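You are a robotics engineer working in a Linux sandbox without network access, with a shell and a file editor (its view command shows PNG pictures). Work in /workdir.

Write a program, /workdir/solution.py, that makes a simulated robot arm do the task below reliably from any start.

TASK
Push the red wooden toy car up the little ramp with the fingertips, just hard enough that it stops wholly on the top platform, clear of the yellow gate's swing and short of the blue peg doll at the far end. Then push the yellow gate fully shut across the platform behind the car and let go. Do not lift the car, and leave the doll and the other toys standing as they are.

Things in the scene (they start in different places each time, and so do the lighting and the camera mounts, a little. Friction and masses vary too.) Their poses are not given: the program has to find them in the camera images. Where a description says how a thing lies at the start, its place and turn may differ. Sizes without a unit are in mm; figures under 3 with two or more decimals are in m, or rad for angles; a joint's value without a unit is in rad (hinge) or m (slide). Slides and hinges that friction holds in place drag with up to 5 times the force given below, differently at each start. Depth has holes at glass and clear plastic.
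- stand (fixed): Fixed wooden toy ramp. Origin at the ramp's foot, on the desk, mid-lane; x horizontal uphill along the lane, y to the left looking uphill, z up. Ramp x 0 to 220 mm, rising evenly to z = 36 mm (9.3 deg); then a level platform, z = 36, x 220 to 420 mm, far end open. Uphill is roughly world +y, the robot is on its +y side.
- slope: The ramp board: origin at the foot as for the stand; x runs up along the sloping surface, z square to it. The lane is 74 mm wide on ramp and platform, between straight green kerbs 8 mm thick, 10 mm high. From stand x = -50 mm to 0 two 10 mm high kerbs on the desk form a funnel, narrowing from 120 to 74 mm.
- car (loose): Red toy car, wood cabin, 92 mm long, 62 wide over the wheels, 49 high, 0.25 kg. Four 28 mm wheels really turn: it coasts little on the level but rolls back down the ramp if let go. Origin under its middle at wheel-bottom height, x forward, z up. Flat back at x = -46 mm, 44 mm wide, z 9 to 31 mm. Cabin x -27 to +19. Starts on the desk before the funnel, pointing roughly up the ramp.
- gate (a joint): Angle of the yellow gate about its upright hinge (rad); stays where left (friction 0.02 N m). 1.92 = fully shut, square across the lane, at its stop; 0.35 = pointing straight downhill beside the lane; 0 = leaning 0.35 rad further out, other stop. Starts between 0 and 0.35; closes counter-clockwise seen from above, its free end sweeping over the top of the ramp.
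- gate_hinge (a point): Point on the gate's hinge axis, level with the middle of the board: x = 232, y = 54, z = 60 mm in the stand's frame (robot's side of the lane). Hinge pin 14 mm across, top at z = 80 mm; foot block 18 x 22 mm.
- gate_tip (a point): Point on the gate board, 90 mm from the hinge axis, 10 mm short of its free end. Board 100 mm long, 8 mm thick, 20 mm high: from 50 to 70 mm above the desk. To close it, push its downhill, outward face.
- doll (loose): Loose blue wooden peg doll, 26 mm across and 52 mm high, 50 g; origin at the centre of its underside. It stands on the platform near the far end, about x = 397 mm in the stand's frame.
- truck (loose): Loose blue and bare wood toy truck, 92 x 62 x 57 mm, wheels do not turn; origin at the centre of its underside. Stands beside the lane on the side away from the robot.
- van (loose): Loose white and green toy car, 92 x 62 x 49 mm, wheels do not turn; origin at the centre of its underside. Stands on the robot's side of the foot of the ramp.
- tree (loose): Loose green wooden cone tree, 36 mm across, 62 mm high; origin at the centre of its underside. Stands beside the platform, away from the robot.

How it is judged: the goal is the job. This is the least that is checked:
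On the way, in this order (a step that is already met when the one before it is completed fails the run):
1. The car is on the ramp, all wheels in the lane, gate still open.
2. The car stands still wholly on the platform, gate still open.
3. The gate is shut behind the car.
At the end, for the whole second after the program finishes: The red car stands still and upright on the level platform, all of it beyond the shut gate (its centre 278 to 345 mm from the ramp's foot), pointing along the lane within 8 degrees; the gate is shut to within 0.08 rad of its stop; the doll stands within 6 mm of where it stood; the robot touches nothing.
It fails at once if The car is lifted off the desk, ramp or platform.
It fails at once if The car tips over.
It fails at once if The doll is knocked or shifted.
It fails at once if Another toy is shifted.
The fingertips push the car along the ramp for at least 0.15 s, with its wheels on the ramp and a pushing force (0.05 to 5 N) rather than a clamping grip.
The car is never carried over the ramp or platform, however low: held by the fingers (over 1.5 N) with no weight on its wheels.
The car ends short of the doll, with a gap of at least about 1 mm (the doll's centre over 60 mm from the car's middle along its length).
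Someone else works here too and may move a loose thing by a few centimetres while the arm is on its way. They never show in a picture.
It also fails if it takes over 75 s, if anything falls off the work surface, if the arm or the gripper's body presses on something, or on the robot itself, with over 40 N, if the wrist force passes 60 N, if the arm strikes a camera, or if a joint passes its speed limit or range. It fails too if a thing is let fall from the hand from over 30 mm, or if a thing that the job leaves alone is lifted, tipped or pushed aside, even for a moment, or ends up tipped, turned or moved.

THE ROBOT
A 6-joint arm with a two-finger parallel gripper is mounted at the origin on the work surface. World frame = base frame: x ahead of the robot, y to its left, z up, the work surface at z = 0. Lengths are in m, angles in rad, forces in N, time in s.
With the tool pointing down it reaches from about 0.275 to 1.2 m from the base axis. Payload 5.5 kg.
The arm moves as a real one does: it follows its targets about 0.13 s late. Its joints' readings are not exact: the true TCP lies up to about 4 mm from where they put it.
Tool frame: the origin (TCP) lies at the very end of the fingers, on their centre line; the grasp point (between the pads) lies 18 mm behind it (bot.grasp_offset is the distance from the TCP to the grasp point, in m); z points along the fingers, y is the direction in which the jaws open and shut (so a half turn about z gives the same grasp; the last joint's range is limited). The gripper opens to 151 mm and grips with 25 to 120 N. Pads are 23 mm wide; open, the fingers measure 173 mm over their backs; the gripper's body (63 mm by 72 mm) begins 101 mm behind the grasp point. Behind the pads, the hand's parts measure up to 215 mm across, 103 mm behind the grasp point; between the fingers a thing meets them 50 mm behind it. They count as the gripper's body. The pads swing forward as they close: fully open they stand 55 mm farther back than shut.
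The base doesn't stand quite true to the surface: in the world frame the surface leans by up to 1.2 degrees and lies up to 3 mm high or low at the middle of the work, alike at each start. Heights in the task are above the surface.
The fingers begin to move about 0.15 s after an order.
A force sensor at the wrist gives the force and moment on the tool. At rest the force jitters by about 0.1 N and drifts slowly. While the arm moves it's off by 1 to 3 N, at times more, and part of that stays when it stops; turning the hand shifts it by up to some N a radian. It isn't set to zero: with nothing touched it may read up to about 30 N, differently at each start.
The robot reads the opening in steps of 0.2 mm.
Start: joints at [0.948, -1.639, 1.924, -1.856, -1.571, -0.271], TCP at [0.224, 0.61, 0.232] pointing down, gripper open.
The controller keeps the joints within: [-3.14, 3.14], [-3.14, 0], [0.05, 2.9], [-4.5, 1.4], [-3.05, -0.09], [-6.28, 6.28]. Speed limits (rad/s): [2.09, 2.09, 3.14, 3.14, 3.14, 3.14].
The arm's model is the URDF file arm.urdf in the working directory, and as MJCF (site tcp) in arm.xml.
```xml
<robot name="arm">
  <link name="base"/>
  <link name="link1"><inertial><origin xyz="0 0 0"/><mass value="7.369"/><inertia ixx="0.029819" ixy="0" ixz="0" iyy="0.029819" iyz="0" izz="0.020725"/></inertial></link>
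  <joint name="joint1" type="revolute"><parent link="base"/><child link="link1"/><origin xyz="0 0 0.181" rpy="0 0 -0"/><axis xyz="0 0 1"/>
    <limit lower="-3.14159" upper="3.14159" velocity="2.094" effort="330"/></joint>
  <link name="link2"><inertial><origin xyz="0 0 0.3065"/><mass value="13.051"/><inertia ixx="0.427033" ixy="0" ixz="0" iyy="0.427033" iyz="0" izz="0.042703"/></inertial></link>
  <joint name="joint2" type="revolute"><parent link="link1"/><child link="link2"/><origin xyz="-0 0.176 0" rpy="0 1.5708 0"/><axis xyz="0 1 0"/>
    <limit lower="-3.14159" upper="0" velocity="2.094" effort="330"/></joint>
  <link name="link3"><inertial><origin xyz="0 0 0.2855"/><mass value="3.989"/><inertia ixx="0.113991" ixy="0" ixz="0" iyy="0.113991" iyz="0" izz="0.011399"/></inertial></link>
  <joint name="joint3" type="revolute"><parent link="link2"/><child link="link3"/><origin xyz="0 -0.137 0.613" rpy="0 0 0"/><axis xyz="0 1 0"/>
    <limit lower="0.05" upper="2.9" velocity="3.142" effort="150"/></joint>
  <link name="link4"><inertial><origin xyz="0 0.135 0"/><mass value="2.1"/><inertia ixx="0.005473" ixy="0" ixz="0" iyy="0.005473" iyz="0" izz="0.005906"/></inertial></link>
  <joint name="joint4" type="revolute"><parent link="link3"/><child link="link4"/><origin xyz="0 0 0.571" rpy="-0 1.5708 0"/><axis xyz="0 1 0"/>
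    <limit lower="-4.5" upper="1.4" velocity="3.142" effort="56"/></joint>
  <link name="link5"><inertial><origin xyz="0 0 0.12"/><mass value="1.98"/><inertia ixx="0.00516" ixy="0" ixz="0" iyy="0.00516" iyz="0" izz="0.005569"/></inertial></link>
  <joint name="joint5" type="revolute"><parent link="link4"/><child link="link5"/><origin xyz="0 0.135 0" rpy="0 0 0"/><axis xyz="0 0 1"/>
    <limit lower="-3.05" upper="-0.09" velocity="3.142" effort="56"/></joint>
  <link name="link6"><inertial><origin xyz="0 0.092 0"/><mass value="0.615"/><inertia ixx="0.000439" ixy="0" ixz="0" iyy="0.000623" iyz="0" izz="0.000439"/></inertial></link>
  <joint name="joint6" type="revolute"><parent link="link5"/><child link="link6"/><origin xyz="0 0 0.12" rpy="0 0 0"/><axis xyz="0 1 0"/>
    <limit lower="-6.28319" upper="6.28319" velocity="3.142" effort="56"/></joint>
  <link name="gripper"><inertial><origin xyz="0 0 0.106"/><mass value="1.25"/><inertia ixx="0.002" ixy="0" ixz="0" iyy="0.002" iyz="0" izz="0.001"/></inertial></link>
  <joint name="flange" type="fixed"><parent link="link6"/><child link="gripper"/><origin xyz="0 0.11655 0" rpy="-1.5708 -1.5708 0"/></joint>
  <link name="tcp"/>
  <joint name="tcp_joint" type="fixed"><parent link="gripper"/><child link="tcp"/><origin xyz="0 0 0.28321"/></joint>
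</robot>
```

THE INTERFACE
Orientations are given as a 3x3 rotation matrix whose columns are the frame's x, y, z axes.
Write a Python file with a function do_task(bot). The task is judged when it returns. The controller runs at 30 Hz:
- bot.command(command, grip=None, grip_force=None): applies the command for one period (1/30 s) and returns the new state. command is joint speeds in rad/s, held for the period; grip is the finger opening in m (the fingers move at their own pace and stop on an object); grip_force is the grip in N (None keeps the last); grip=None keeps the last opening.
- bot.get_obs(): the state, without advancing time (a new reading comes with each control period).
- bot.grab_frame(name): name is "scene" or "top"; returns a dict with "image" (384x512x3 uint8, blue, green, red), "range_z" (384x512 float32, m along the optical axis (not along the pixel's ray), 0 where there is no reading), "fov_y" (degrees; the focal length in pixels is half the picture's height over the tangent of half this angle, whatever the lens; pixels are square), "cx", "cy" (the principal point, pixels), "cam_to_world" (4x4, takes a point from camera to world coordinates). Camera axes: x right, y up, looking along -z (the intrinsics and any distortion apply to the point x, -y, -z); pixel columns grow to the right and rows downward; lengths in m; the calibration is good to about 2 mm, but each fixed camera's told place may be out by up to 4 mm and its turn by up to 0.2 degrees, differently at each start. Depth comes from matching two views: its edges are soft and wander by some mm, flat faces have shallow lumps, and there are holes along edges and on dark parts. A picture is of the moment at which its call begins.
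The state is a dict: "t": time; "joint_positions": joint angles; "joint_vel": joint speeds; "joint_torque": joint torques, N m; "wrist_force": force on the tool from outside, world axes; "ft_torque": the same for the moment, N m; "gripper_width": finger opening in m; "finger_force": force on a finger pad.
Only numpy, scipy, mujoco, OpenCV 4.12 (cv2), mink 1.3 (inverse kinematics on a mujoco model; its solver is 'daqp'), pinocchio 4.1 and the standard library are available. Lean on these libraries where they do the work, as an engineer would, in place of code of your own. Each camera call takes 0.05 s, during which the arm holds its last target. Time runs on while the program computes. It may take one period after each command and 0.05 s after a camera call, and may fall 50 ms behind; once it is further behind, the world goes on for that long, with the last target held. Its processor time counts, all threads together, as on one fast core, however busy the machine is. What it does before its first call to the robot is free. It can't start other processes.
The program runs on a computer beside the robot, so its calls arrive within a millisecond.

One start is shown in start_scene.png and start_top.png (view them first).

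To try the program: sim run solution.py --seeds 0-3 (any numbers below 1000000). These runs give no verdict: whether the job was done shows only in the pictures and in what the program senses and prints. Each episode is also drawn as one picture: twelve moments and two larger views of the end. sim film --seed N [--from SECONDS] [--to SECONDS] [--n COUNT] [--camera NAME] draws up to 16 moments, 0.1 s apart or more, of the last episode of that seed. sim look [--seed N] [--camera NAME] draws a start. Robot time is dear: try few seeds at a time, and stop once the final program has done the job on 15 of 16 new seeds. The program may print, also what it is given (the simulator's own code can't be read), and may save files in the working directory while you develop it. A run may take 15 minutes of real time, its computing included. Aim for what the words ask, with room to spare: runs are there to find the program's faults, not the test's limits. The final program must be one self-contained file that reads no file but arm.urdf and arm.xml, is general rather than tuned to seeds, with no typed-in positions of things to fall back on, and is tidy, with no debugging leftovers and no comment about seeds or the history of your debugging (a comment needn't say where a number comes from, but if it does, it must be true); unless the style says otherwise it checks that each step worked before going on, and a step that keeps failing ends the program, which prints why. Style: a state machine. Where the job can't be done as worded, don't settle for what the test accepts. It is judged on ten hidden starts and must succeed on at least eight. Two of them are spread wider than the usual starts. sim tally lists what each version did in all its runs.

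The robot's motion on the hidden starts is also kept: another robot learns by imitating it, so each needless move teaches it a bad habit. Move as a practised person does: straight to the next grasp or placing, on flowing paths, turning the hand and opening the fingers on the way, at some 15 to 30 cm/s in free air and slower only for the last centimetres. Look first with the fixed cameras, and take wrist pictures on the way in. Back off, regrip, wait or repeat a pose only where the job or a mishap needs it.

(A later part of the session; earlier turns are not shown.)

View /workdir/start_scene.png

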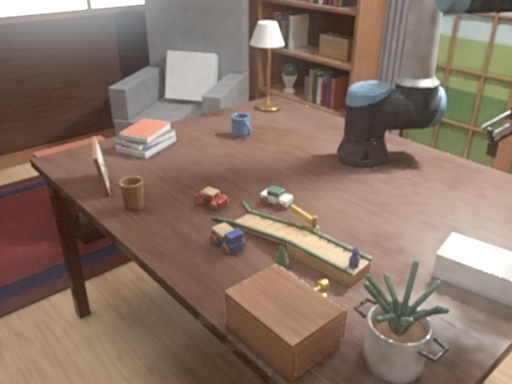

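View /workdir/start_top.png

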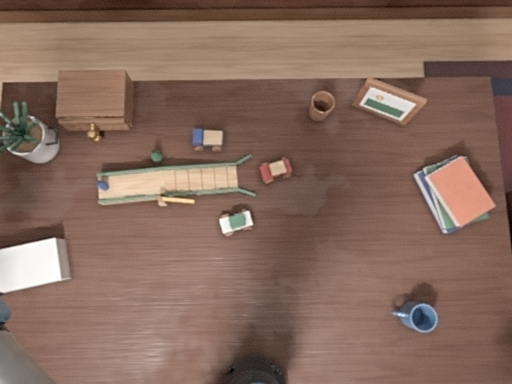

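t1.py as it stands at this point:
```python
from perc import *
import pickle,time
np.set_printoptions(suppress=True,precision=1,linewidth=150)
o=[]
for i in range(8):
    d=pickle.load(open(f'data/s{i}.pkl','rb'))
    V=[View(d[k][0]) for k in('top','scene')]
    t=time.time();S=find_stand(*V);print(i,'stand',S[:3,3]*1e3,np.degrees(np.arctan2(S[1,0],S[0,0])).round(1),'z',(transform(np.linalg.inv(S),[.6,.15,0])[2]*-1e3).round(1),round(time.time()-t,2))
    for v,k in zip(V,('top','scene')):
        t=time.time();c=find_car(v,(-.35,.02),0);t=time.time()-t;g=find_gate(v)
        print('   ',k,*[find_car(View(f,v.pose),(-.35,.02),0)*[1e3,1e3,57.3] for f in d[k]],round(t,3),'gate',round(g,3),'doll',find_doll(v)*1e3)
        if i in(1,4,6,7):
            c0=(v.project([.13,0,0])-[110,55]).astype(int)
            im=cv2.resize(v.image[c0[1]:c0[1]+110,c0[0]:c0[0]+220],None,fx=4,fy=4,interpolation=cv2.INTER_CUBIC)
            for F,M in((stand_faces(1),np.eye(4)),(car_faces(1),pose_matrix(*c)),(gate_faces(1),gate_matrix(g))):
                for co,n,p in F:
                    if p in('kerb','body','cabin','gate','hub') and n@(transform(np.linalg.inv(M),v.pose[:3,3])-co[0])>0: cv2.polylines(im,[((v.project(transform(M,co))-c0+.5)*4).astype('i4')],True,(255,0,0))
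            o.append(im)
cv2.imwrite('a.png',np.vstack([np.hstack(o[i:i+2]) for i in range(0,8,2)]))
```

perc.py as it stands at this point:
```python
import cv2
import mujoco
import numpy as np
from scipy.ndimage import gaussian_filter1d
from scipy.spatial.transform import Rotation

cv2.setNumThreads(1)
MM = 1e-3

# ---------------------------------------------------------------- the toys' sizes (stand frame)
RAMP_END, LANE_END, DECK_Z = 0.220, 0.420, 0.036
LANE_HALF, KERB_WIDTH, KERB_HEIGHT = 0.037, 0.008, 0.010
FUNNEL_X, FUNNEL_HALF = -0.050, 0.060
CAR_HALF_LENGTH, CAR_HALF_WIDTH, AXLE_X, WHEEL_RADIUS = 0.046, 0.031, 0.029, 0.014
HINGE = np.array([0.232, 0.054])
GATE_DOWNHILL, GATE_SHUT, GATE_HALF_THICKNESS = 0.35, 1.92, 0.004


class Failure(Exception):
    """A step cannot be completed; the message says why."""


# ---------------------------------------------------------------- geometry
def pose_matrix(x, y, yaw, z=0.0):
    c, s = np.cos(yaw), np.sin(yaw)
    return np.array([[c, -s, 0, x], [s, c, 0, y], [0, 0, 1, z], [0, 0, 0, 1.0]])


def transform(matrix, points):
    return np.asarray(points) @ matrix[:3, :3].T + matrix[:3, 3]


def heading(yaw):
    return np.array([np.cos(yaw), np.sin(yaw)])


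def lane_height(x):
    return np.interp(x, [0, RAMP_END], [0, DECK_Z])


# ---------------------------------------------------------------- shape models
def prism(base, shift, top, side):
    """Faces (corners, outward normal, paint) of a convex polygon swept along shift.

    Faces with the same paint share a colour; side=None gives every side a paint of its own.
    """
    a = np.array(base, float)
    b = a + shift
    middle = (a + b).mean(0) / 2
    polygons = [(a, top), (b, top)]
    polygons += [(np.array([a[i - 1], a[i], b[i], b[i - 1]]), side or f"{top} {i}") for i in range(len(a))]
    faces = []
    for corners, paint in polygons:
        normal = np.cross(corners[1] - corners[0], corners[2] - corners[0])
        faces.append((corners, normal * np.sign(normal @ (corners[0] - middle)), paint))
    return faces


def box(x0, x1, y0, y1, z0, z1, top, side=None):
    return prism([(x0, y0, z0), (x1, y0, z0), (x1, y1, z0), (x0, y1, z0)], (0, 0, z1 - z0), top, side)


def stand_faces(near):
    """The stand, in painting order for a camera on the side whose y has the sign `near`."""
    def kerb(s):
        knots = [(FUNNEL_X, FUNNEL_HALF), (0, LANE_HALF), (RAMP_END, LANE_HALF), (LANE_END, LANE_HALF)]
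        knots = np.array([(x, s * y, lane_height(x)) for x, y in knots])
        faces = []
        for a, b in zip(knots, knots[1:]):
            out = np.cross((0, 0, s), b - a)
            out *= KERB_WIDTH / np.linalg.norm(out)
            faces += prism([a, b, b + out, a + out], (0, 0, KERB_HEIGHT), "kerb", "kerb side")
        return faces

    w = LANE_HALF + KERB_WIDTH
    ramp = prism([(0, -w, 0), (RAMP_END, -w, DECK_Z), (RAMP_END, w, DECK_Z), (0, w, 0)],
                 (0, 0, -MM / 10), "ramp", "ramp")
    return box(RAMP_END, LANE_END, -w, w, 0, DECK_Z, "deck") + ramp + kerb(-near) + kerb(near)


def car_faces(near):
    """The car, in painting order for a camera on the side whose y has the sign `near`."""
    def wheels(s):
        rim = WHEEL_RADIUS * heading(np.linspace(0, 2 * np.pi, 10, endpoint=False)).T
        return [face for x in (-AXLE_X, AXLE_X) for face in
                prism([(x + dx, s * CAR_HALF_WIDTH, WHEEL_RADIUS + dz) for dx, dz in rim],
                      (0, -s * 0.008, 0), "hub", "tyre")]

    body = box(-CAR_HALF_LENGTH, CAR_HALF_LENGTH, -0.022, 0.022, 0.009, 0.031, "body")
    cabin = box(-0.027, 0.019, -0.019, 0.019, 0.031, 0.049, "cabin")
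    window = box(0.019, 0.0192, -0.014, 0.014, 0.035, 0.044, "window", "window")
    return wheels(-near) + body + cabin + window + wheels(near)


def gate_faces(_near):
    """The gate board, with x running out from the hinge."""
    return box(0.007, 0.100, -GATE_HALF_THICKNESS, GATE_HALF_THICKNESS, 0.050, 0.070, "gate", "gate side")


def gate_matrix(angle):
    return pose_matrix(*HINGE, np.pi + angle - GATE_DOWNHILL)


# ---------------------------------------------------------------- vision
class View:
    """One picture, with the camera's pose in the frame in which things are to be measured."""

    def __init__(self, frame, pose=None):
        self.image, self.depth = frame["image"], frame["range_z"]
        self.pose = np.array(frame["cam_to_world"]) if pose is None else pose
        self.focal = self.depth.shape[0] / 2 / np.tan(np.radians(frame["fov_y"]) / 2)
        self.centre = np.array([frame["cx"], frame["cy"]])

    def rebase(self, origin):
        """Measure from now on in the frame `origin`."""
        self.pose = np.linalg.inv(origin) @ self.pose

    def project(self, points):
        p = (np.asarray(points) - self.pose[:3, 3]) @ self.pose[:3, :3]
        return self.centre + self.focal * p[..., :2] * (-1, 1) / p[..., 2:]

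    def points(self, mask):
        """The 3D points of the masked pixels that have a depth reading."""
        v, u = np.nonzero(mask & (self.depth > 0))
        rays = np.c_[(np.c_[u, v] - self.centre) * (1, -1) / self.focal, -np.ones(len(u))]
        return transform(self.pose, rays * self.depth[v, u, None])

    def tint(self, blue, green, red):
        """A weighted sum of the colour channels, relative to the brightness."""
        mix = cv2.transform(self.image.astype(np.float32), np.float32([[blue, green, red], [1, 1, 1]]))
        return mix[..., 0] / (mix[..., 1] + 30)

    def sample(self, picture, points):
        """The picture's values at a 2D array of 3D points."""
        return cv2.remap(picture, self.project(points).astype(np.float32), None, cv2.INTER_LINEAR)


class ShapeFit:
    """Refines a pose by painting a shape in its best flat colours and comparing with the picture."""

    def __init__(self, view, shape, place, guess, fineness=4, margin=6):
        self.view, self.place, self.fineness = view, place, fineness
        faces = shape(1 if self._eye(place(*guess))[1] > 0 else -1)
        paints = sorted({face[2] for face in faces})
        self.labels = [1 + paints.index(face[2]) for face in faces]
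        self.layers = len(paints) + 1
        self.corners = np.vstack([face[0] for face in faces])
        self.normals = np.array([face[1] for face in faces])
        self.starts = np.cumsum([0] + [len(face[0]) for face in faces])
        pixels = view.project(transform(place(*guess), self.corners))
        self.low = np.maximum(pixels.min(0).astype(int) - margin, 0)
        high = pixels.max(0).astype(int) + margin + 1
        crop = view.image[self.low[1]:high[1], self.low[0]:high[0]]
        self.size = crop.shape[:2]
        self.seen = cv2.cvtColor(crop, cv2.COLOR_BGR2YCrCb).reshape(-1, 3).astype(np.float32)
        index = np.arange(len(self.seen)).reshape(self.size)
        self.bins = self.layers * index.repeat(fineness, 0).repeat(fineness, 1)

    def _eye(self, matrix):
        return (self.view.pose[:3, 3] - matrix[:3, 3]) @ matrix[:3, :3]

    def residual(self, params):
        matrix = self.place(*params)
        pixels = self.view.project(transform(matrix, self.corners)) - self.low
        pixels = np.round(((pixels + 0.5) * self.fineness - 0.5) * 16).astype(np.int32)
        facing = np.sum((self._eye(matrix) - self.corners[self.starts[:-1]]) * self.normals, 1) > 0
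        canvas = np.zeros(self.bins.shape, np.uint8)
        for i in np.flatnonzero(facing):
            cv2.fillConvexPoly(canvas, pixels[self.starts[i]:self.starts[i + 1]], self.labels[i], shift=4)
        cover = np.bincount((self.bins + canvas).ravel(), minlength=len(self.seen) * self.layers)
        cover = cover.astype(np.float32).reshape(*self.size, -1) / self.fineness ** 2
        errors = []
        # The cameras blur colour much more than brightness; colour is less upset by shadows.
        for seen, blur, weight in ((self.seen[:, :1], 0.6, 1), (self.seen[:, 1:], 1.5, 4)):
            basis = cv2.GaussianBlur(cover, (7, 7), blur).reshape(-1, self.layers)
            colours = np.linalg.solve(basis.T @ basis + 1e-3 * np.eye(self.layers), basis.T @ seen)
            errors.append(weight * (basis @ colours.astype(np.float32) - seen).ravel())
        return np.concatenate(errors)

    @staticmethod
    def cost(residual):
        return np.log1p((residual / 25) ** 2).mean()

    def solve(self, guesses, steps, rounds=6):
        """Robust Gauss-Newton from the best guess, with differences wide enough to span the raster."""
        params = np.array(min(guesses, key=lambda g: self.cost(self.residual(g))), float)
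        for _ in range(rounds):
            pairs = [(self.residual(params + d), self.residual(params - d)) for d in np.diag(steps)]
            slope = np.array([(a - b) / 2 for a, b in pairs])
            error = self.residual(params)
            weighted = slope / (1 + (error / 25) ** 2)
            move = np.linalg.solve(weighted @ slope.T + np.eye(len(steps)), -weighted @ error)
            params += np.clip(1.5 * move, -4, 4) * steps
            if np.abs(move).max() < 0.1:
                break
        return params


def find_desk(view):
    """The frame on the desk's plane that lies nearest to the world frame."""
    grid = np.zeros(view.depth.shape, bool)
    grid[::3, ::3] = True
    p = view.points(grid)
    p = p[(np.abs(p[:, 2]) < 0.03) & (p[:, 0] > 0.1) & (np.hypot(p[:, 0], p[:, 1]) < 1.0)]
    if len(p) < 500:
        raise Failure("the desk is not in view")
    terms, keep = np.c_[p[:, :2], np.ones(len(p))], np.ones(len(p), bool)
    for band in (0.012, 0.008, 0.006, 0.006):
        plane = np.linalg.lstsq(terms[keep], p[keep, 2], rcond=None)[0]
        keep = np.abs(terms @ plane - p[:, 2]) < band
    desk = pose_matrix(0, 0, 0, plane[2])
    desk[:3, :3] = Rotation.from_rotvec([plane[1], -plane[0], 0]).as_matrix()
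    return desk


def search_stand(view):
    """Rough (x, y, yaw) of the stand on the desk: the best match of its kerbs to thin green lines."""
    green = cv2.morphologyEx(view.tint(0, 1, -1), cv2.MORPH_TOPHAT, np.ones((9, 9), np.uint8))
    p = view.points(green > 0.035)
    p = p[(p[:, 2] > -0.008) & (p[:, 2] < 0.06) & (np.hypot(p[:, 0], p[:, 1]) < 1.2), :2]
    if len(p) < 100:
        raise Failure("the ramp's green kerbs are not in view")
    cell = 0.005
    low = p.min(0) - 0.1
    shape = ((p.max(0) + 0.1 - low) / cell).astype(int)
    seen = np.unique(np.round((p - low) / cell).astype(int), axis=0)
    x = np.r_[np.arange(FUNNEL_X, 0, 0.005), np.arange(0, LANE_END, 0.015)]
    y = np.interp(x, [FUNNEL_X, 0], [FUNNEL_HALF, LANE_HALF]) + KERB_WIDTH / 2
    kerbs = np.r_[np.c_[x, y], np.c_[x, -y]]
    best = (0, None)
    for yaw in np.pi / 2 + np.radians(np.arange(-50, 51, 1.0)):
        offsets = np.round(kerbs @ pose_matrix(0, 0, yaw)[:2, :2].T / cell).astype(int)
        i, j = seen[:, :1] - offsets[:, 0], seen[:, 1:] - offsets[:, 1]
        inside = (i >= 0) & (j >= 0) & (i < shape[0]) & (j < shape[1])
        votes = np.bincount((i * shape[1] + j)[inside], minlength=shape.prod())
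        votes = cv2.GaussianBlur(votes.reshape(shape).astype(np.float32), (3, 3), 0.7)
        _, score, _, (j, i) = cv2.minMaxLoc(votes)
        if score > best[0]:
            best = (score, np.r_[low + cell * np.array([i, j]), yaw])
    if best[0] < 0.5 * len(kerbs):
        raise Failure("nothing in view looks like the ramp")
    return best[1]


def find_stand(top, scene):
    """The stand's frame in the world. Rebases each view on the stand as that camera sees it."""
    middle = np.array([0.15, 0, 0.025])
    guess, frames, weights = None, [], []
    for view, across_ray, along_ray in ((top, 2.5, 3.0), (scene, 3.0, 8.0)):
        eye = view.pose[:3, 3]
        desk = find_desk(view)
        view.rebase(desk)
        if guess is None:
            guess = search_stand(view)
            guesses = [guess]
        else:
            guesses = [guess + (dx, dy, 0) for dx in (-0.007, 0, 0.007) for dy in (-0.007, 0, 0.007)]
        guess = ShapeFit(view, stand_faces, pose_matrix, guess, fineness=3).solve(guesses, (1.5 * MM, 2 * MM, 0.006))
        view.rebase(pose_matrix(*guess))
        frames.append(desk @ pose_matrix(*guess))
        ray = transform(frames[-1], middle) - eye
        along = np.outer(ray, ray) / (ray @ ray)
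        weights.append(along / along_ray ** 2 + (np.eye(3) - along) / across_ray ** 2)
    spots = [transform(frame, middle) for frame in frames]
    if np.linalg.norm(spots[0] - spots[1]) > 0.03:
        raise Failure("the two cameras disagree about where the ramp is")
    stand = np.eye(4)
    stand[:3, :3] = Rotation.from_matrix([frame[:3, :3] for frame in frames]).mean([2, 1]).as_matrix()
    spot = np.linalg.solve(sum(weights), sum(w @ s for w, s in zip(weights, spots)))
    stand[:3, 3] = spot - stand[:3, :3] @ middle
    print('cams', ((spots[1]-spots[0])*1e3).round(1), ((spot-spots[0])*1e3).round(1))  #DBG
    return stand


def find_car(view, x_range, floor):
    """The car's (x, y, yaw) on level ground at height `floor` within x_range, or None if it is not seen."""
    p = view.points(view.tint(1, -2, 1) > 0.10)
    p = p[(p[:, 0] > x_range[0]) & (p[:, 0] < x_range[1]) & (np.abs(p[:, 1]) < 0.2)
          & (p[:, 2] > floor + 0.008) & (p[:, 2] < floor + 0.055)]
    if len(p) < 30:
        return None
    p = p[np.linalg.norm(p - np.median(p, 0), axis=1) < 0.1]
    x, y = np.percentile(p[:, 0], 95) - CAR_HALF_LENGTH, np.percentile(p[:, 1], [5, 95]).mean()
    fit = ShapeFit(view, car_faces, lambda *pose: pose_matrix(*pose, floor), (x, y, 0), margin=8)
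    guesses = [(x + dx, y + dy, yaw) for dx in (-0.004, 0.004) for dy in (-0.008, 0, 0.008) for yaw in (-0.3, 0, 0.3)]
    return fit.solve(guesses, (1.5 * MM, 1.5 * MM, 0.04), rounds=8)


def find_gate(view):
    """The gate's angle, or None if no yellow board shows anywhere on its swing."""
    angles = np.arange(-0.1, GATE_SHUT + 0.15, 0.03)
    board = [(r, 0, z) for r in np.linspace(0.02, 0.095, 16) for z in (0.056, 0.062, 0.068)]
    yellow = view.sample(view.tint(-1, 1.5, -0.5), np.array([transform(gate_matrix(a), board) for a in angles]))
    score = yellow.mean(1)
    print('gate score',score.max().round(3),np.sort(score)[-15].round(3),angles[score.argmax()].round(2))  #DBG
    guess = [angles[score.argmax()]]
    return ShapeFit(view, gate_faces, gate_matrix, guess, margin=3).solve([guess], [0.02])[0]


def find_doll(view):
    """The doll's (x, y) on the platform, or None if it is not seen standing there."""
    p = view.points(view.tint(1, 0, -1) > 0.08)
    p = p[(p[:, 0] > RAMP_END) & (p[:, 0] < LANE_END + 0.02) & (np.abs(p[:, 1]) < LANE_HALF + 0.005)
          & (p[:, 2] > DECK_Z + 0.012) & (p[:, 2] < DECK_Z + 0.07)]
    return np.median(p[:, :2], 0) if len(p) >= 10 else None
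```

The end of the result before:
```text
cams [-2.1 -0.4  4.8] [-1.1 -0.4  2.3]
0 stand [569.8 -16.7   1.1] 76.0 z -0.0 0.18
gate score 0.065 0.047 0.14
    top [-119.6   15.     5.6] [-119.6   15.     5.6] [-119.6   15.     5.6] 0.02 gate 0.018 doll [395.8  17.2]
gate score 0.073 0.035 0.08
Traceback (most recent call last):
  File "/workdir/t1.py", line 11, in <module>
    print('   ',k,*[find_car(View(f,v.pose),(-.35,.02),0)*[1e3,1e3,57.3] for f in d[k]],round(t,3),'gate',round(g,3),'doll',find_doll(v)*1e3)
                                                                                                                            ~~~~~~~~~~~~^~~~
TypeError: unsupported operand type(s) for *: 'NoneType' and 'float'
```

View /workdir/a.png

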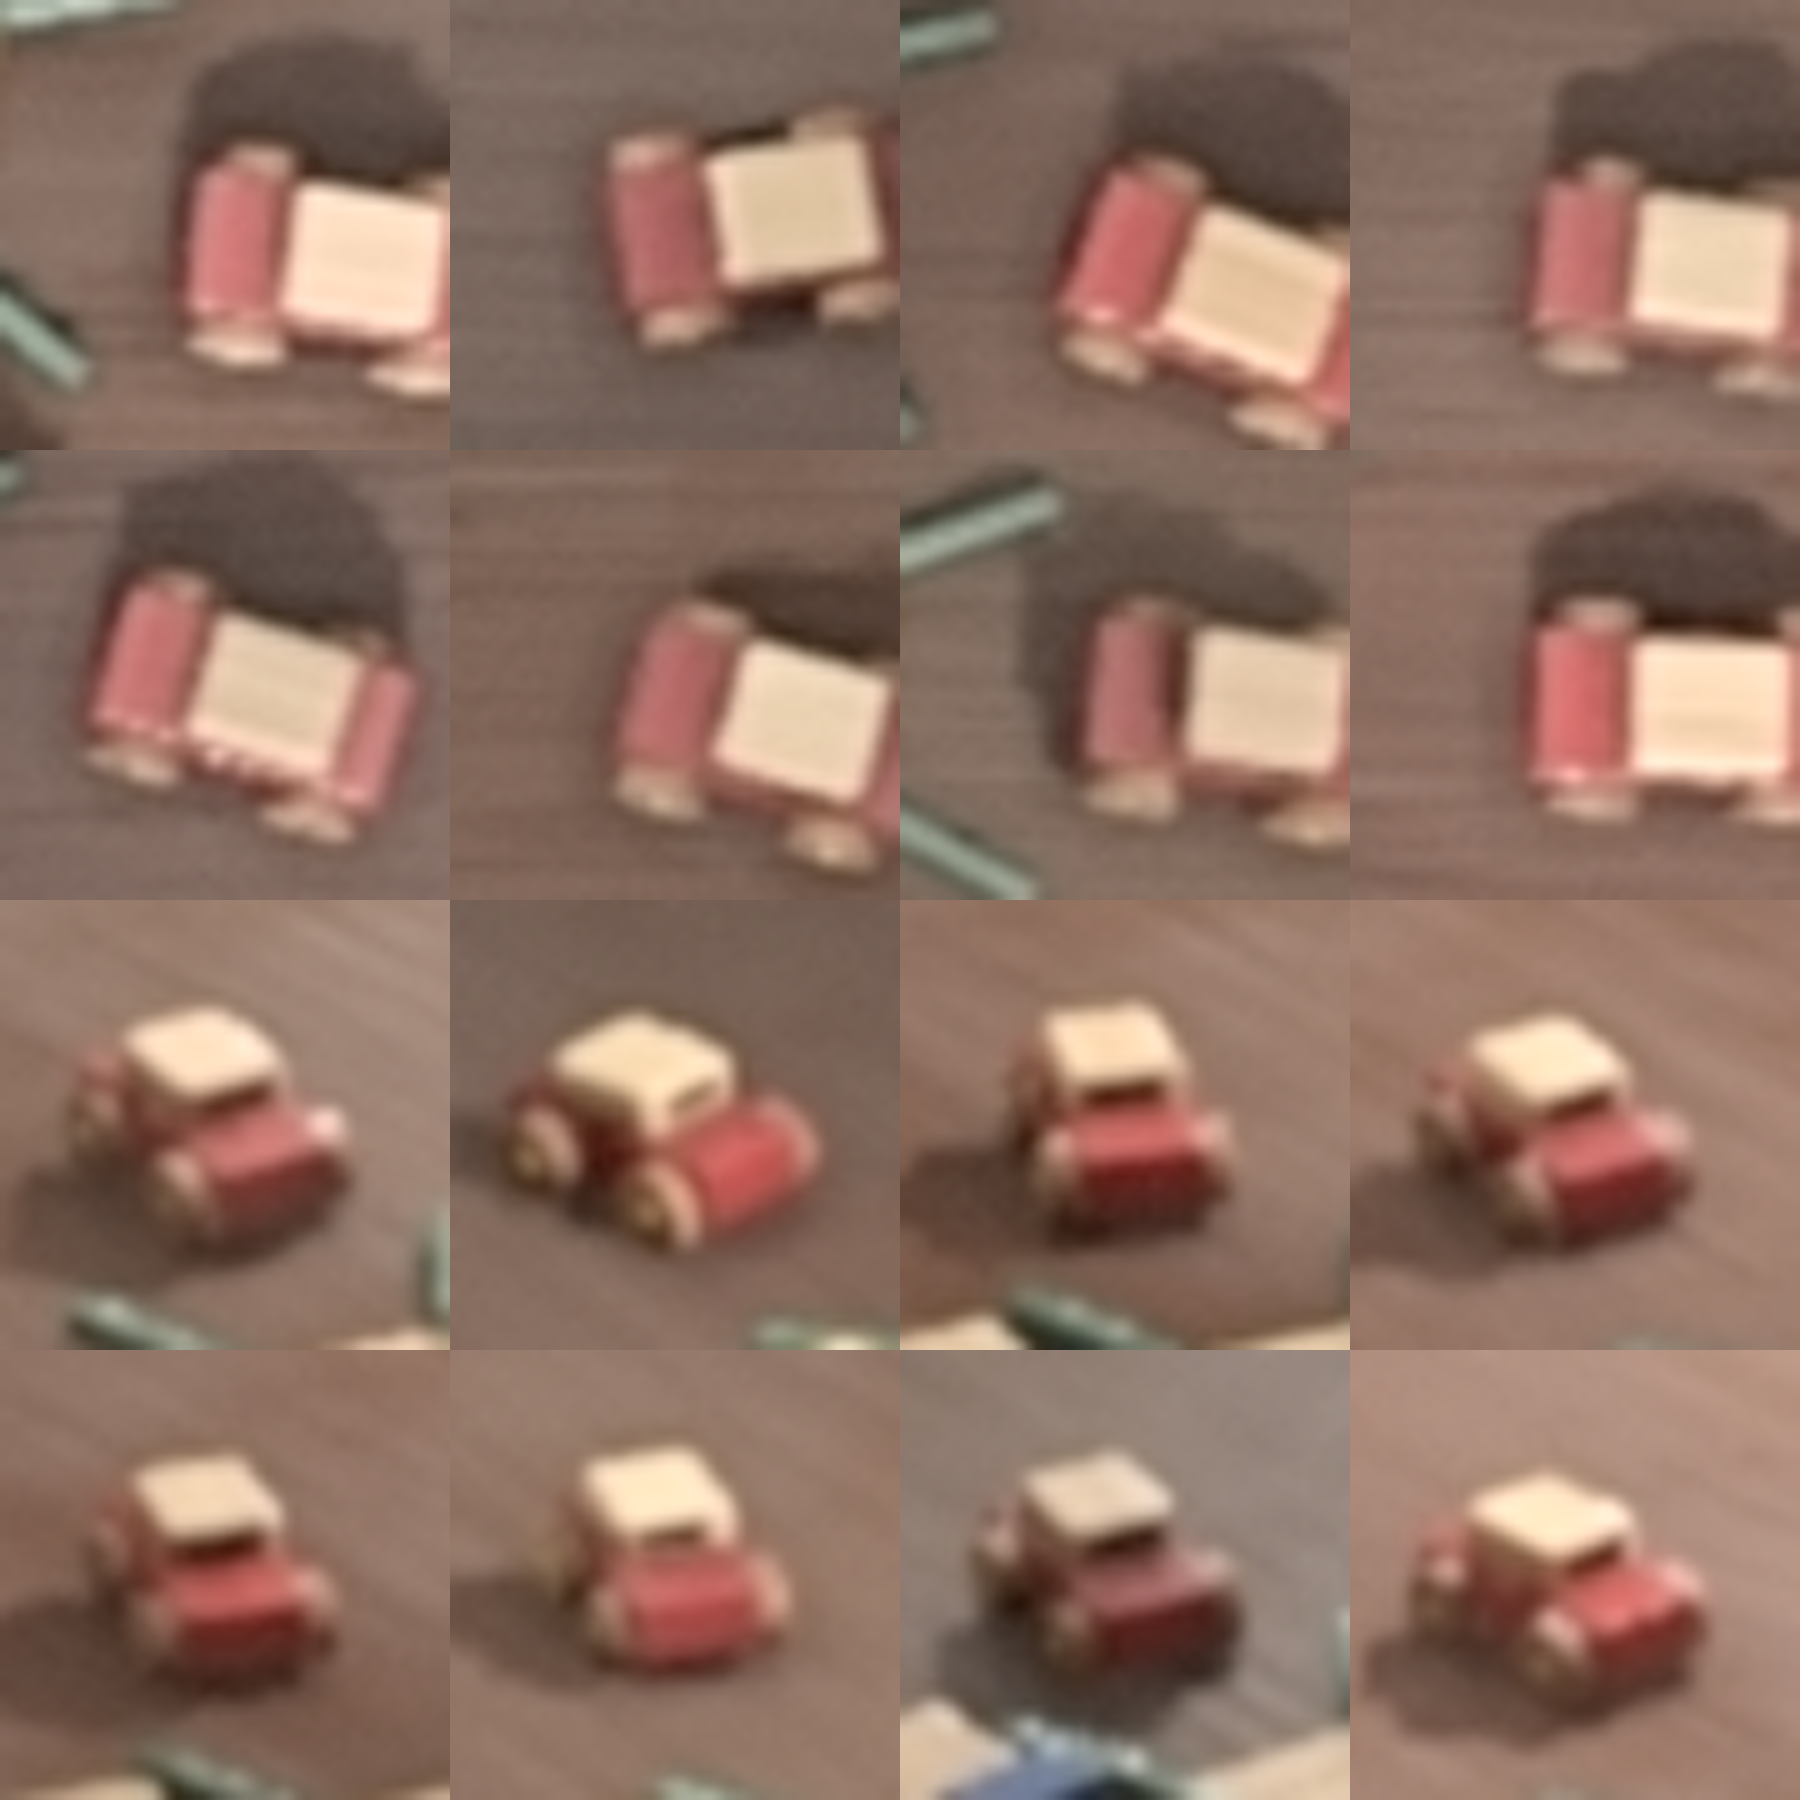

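```bash
cd /workdir; python3 - <<'E'
s=open('perc.py').read()
s=s[:s.index('def find_doll')]+'''def find_doll(view):
    """The doll's (x, y) on the platform, or None if it is not seen standing there."""
    spots = np.mgrid[RAMP_END:LANE_END:0.002, -LANE_HALF:LANE_HALF:0.002].reshape(2, -1).T
    blue = cv2.GaussianBlur(view.tint(1, -0.5, -0.5), (0, 0), 1.5)
    axes = np.array([np.c_[spots, np.full(len(spots), DECK_Z + z)] for z in np.linspace(0.004, 0.046, 8)])
    score = view.sample(blue, axes).mean(0)
    print('doll score', score.max().round(3))  #DBG
    return spots[score.argmax()] if score.max() > 0.02 else None
'''
open('perc.py','w').write(s)
E
OMP_NUM_THREADS=1 OPENBLAS_NUM_THREADS=1 python3 t1.py
```

View /workdir/a.png

```text
cams [-2.1 -0.4  4.8] [-1.1 -0.4  2.3]
0 stand [569.8 -16.7   1.1] 76.0 z -0.0 0.16
gate score 0.065 0.047 0.14
doll score 0.067
    top [-119.6   15.     5.6] [-119.6   15.     5.6] [-119.6   15.     5.6] 0.019 gate 0.018 doll [398.  15.]
gate score 0.073 0.035 0.08
doll score 0.056
    scene [-115.1   10.8    3.2] [-114.8   10.6    3. ] [-114.6   10.4    3.7] 0.017 gate 0.04 doll [398.  13.]
cams [ 7.5 -2.6 -3.2] [ 2.9 -1.3 -1.9]
1 stand [571.  -32.8   1.9] 101.3 z 0.9 0.13
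gate score 0.137 0.063 0.38
doll score 0.047
    top [-149.9   -0.9   -1.8] [-150.    -0.8   -1.7] [-149.9   -0.9   -1.9] 0.019 gate 0.378 doll [398. -11.]
gate score 0.109 0.088 0.23
doll score 0.112
    scene [-151.1   -4.1   -3.9] [-151.4   -4.    -3.6] [-151.2   -4.    -3.9] 0.03 gate 0.222 doll [402. -19.]
cams [-4.1  3.7  2.4] [-2.   1.2  1. ]
2 stand [548.8 -81.4   3.5] 78.0 z 2.2 0.12
gate score 0.07 0.045 0.32
doll score 0.063
    top [-133.5    9.   -10.2] [-133.4    9.   -10.2] [-133.4    9.1  -10.1] 0.021 gate 0.281 doll [396.   7.]
gate score 0.075 0.049 0.26
doll score 0.077
    scene [-126.     4.4  -12.3] [-125.9    4.6  -12.8] [-125.9    4.5  -12.4] 0.021 gate 0.24 doll [396.   7.]
cams [0.1 3.1 0.9] [-0.4  0.7 -0. ]
3 stand [575.5 -37.6   2.8] 91.2 z 0.8 0.13
gate score 0.061 0.045 0.32
doll score 0.064
    top [-167.2    0.6   -8. ] [-167.1    0.6   -7.9] [-167.1    0.7   -7.9] 0.021 gate 0.278 doll [398.  -5.]
gate score 0.074 0.05 0.26
doll score 0.077
    scene [-161.8   -6.2  -10. ] [-161.8   -6.3   -9.8] [-161.7   -6.3  -10.3] 0.027 gate 0.238 doll [400.  -9.]
cams [-2.7  1.4  4.3] [-1.5  0.3  1.9]
4 stand [590.8 -38.6   5.3] 77.6 z 3.5 0.14
gate score 0.066 0.043 0.47
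doll score 0.087
    top [-130.1    0.2   -7.8] [-130.2    0.2   -8. ] [-130.2    0.3   -8. ] 0.018 gate 0.419 doll [402.   3.]
gate score 0.074 0.051 0.32
doll score 0.042
    scene [-128.5   -5.3   -7.6] [-128.6   -5.4   -8. ] [-128.5   -5.3   -7.7] 0.024 gate 0.33 doll [398.   7.]
cams [5.9 1.2 8.4] [ 1.  -1.3  2.5]
5 stand [660.9 -90.3   6. ] 83.3 z 2.2 0.14
gate score 0.079 0.063 0.29
doll score 0.074
    top [-167.9   -0.3  -11.1] [-167.9   -0.3  -11.1] [-167.9   -0.3  -11.1] 0.017 gate 0.207 doll [394.  17.]
gate score 0.103 0.06 0.2
doll score 0.119
    scene [-162.5   -4.   -10.8] [-162.2   -3.9  -11. ] [-162.6   -4.   -10.5] 0.024 gate 0.161 doll [398.  13.]
cams [3.6 2.7 8.3] [ 0.2 -0.6  2.5]
6 stand [ 680.9 -155.6    4.2] 85.8 z -0.9 0.12
gate score 0.062 0.051 0.26
doll score 0.041
    top [-106.9    7.6   -2.7] [-106.9    7.6   -2.5] [-106.9    7.5   -2.6] 0.021 gate 0.214 doll [400.  -5.]
gate score 0.05 0.029 0.2
doll score -0.001
Traceback (most recent call last):
  File "/workdir/t1.py", line 11, in <module>
    print('   ',k,*[find_car(View(f,v.pose),(-.35,.02),0)*[1e3,1e3,57.3] for f in d[k]],round(t,3),'gate',round(g,3),'doll',find_doll(v)*1e3)
                                                                                                                            ~~~~~~~~~~~~^~~~
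TypeError: unsupported operand type(s) for *: 'NoneType' and 'float'
```

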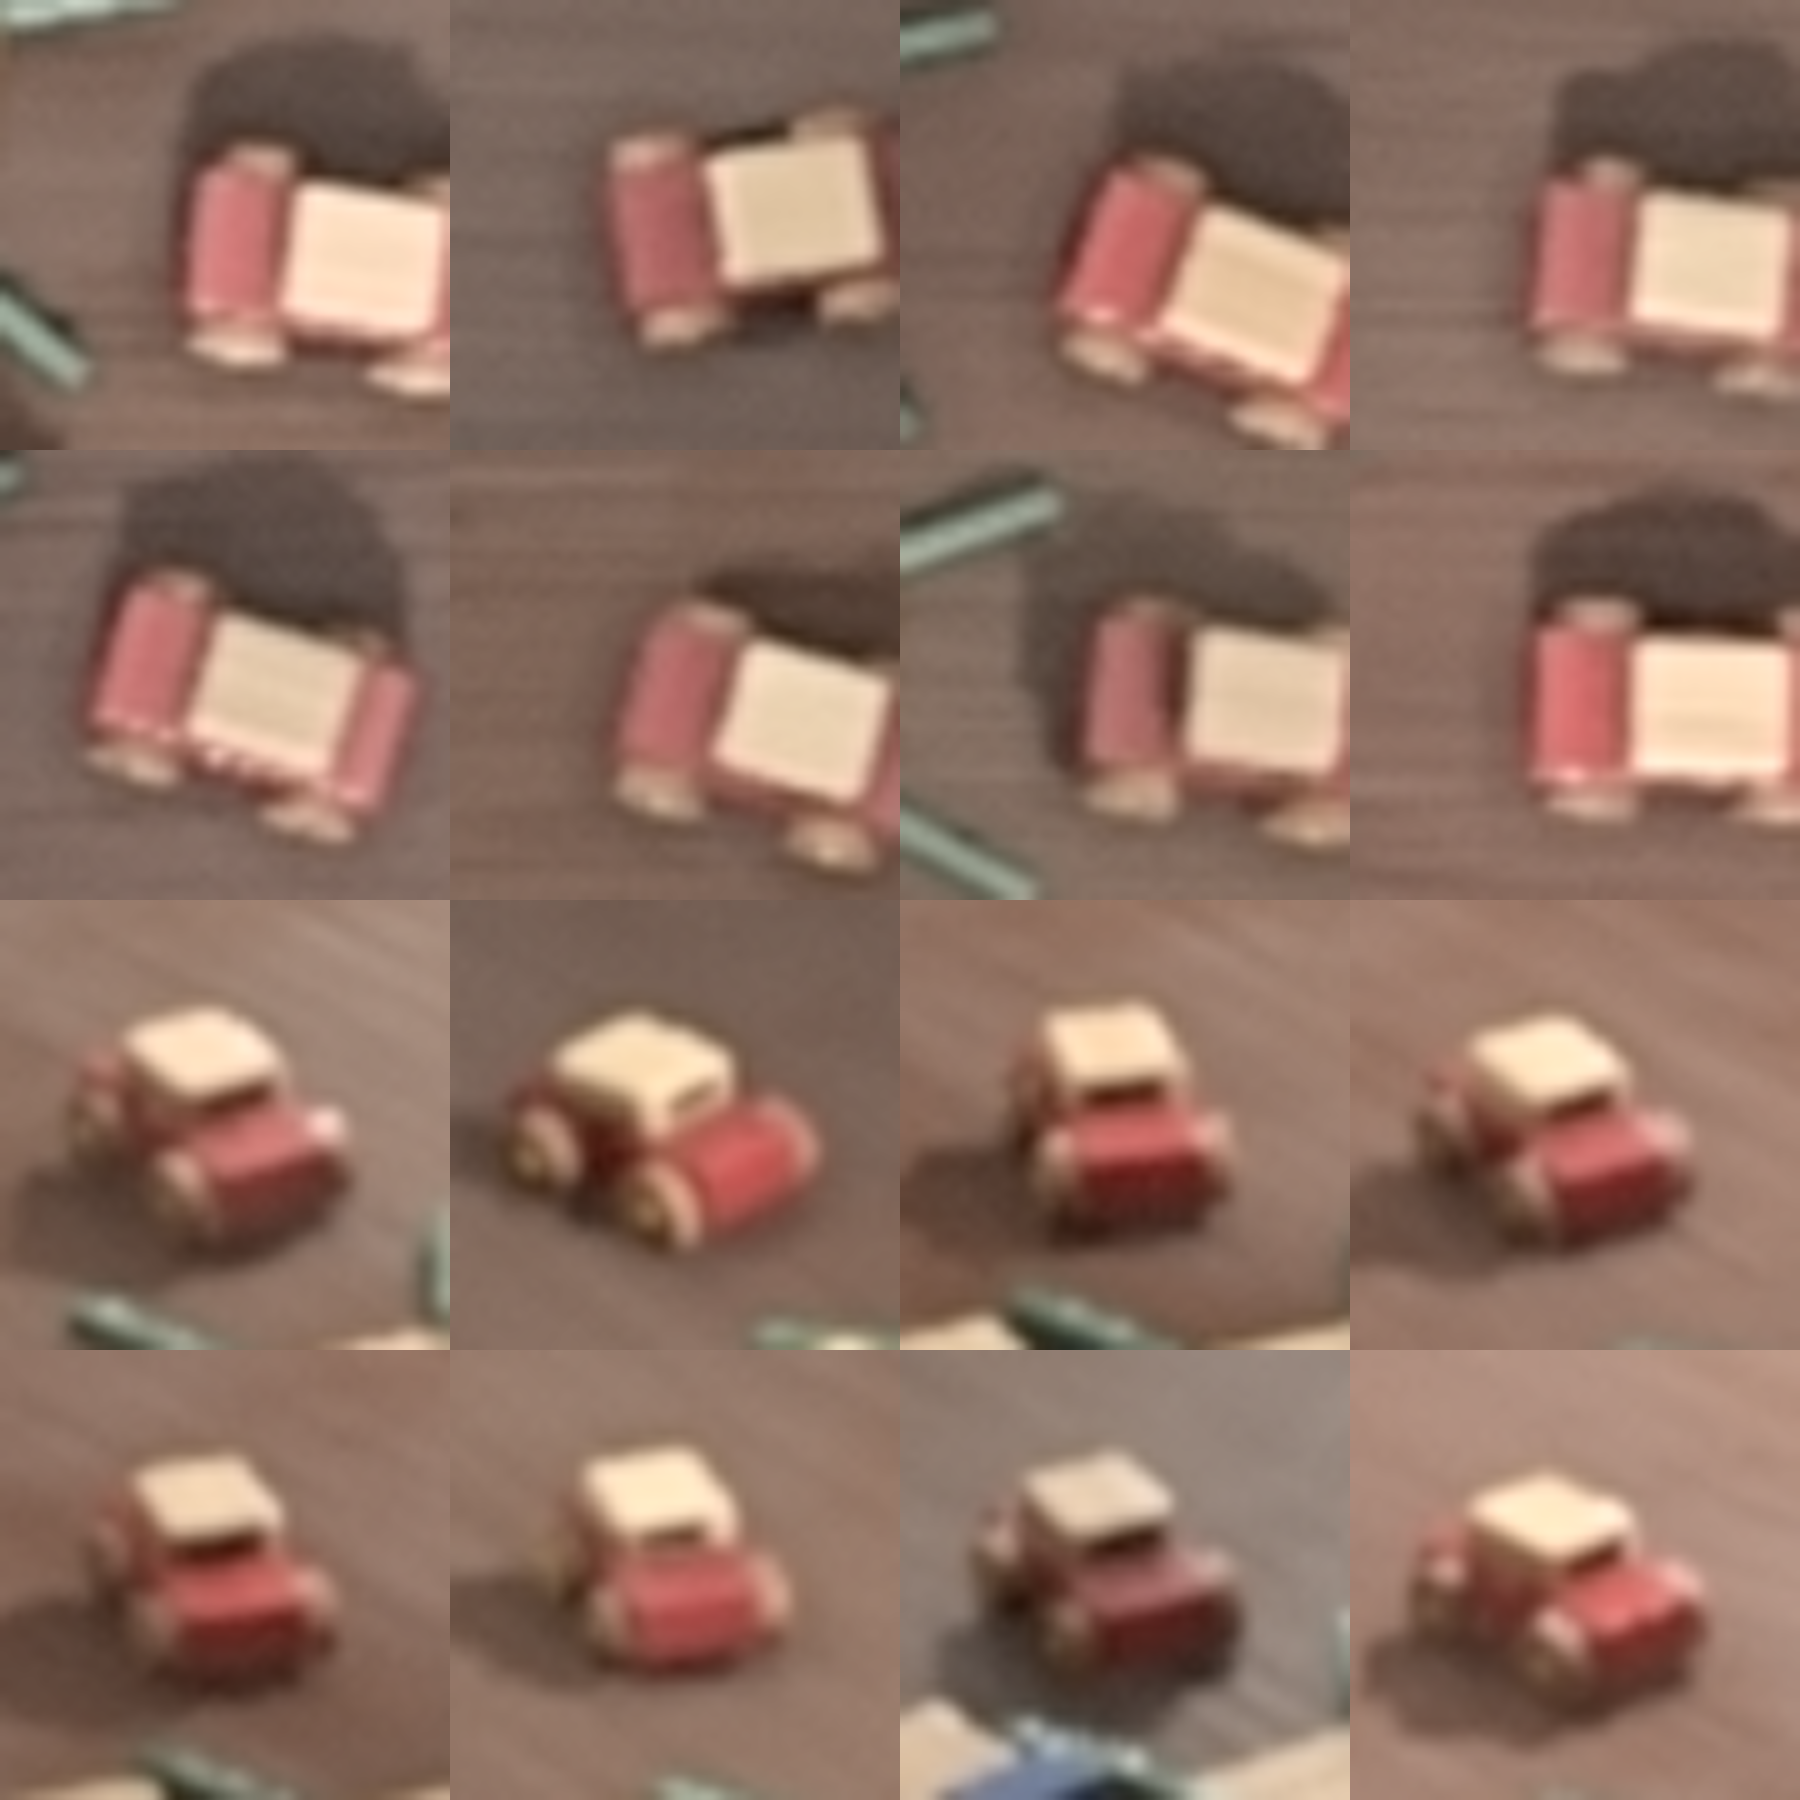

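```bash
cd /workdir; sed -i 's/if score.max() > 0.02 else/if score.max() - np.median(score) > 0.04 else/; s/doll score., score.max().round(3)/doll score'"'"', (score.max()-np.median(score)).round(3)/' perc.py
OMP_NUM_THREADS=1 OPENBLAS_NUM_THREADS=1 python3 t1.py | tail -16
```

View /workdir/a.png

```text
cams [3.6 2.7 8.3] [ 0.2 -0.6  2.5]
6 stand [ 680.9 -155.6    4.2] 85.8 z -0.9 0.12
gate score 0.062 0.051 0.26
doll score 0.112
    top [-106.9    7.6   -2.7] [-106.9    7.6   -2.5] [-106.9    7.5   -2.6] 0.021 gate 0.214 doll [400.  -5.]
gate score 0.05 0.029 0.2
doll score 0.05
    scene [-102.     1.2   -7.6] [-101.9    1.    -7.5] [-101.9    1.1   -7.6] 0.024 gate 0.162 doll [392.  -1.]
cams [3.4 9.2 7. ] [-0.9  1.7  1.3]
7 stand [451.5  44.3   0.4] 81.7 z 2.0 0.15
gate score 0.046 0.038 -0.1
doll score 0.15
    top [-152.1   14.9    6.9] [-152.1   14.8    6.6] [-152.1   14.8    6.8] 0.023 gate -0.02 doll [400.   1.]
gate score 0.063 0.035 0.02
doll score 0.145
    scene [-144.7    6.8    6.1] [-144.7    6.7    6.7] [-144.8    6.7    6.4] 0.026 gate 0.004 doll [400.   1.]
```

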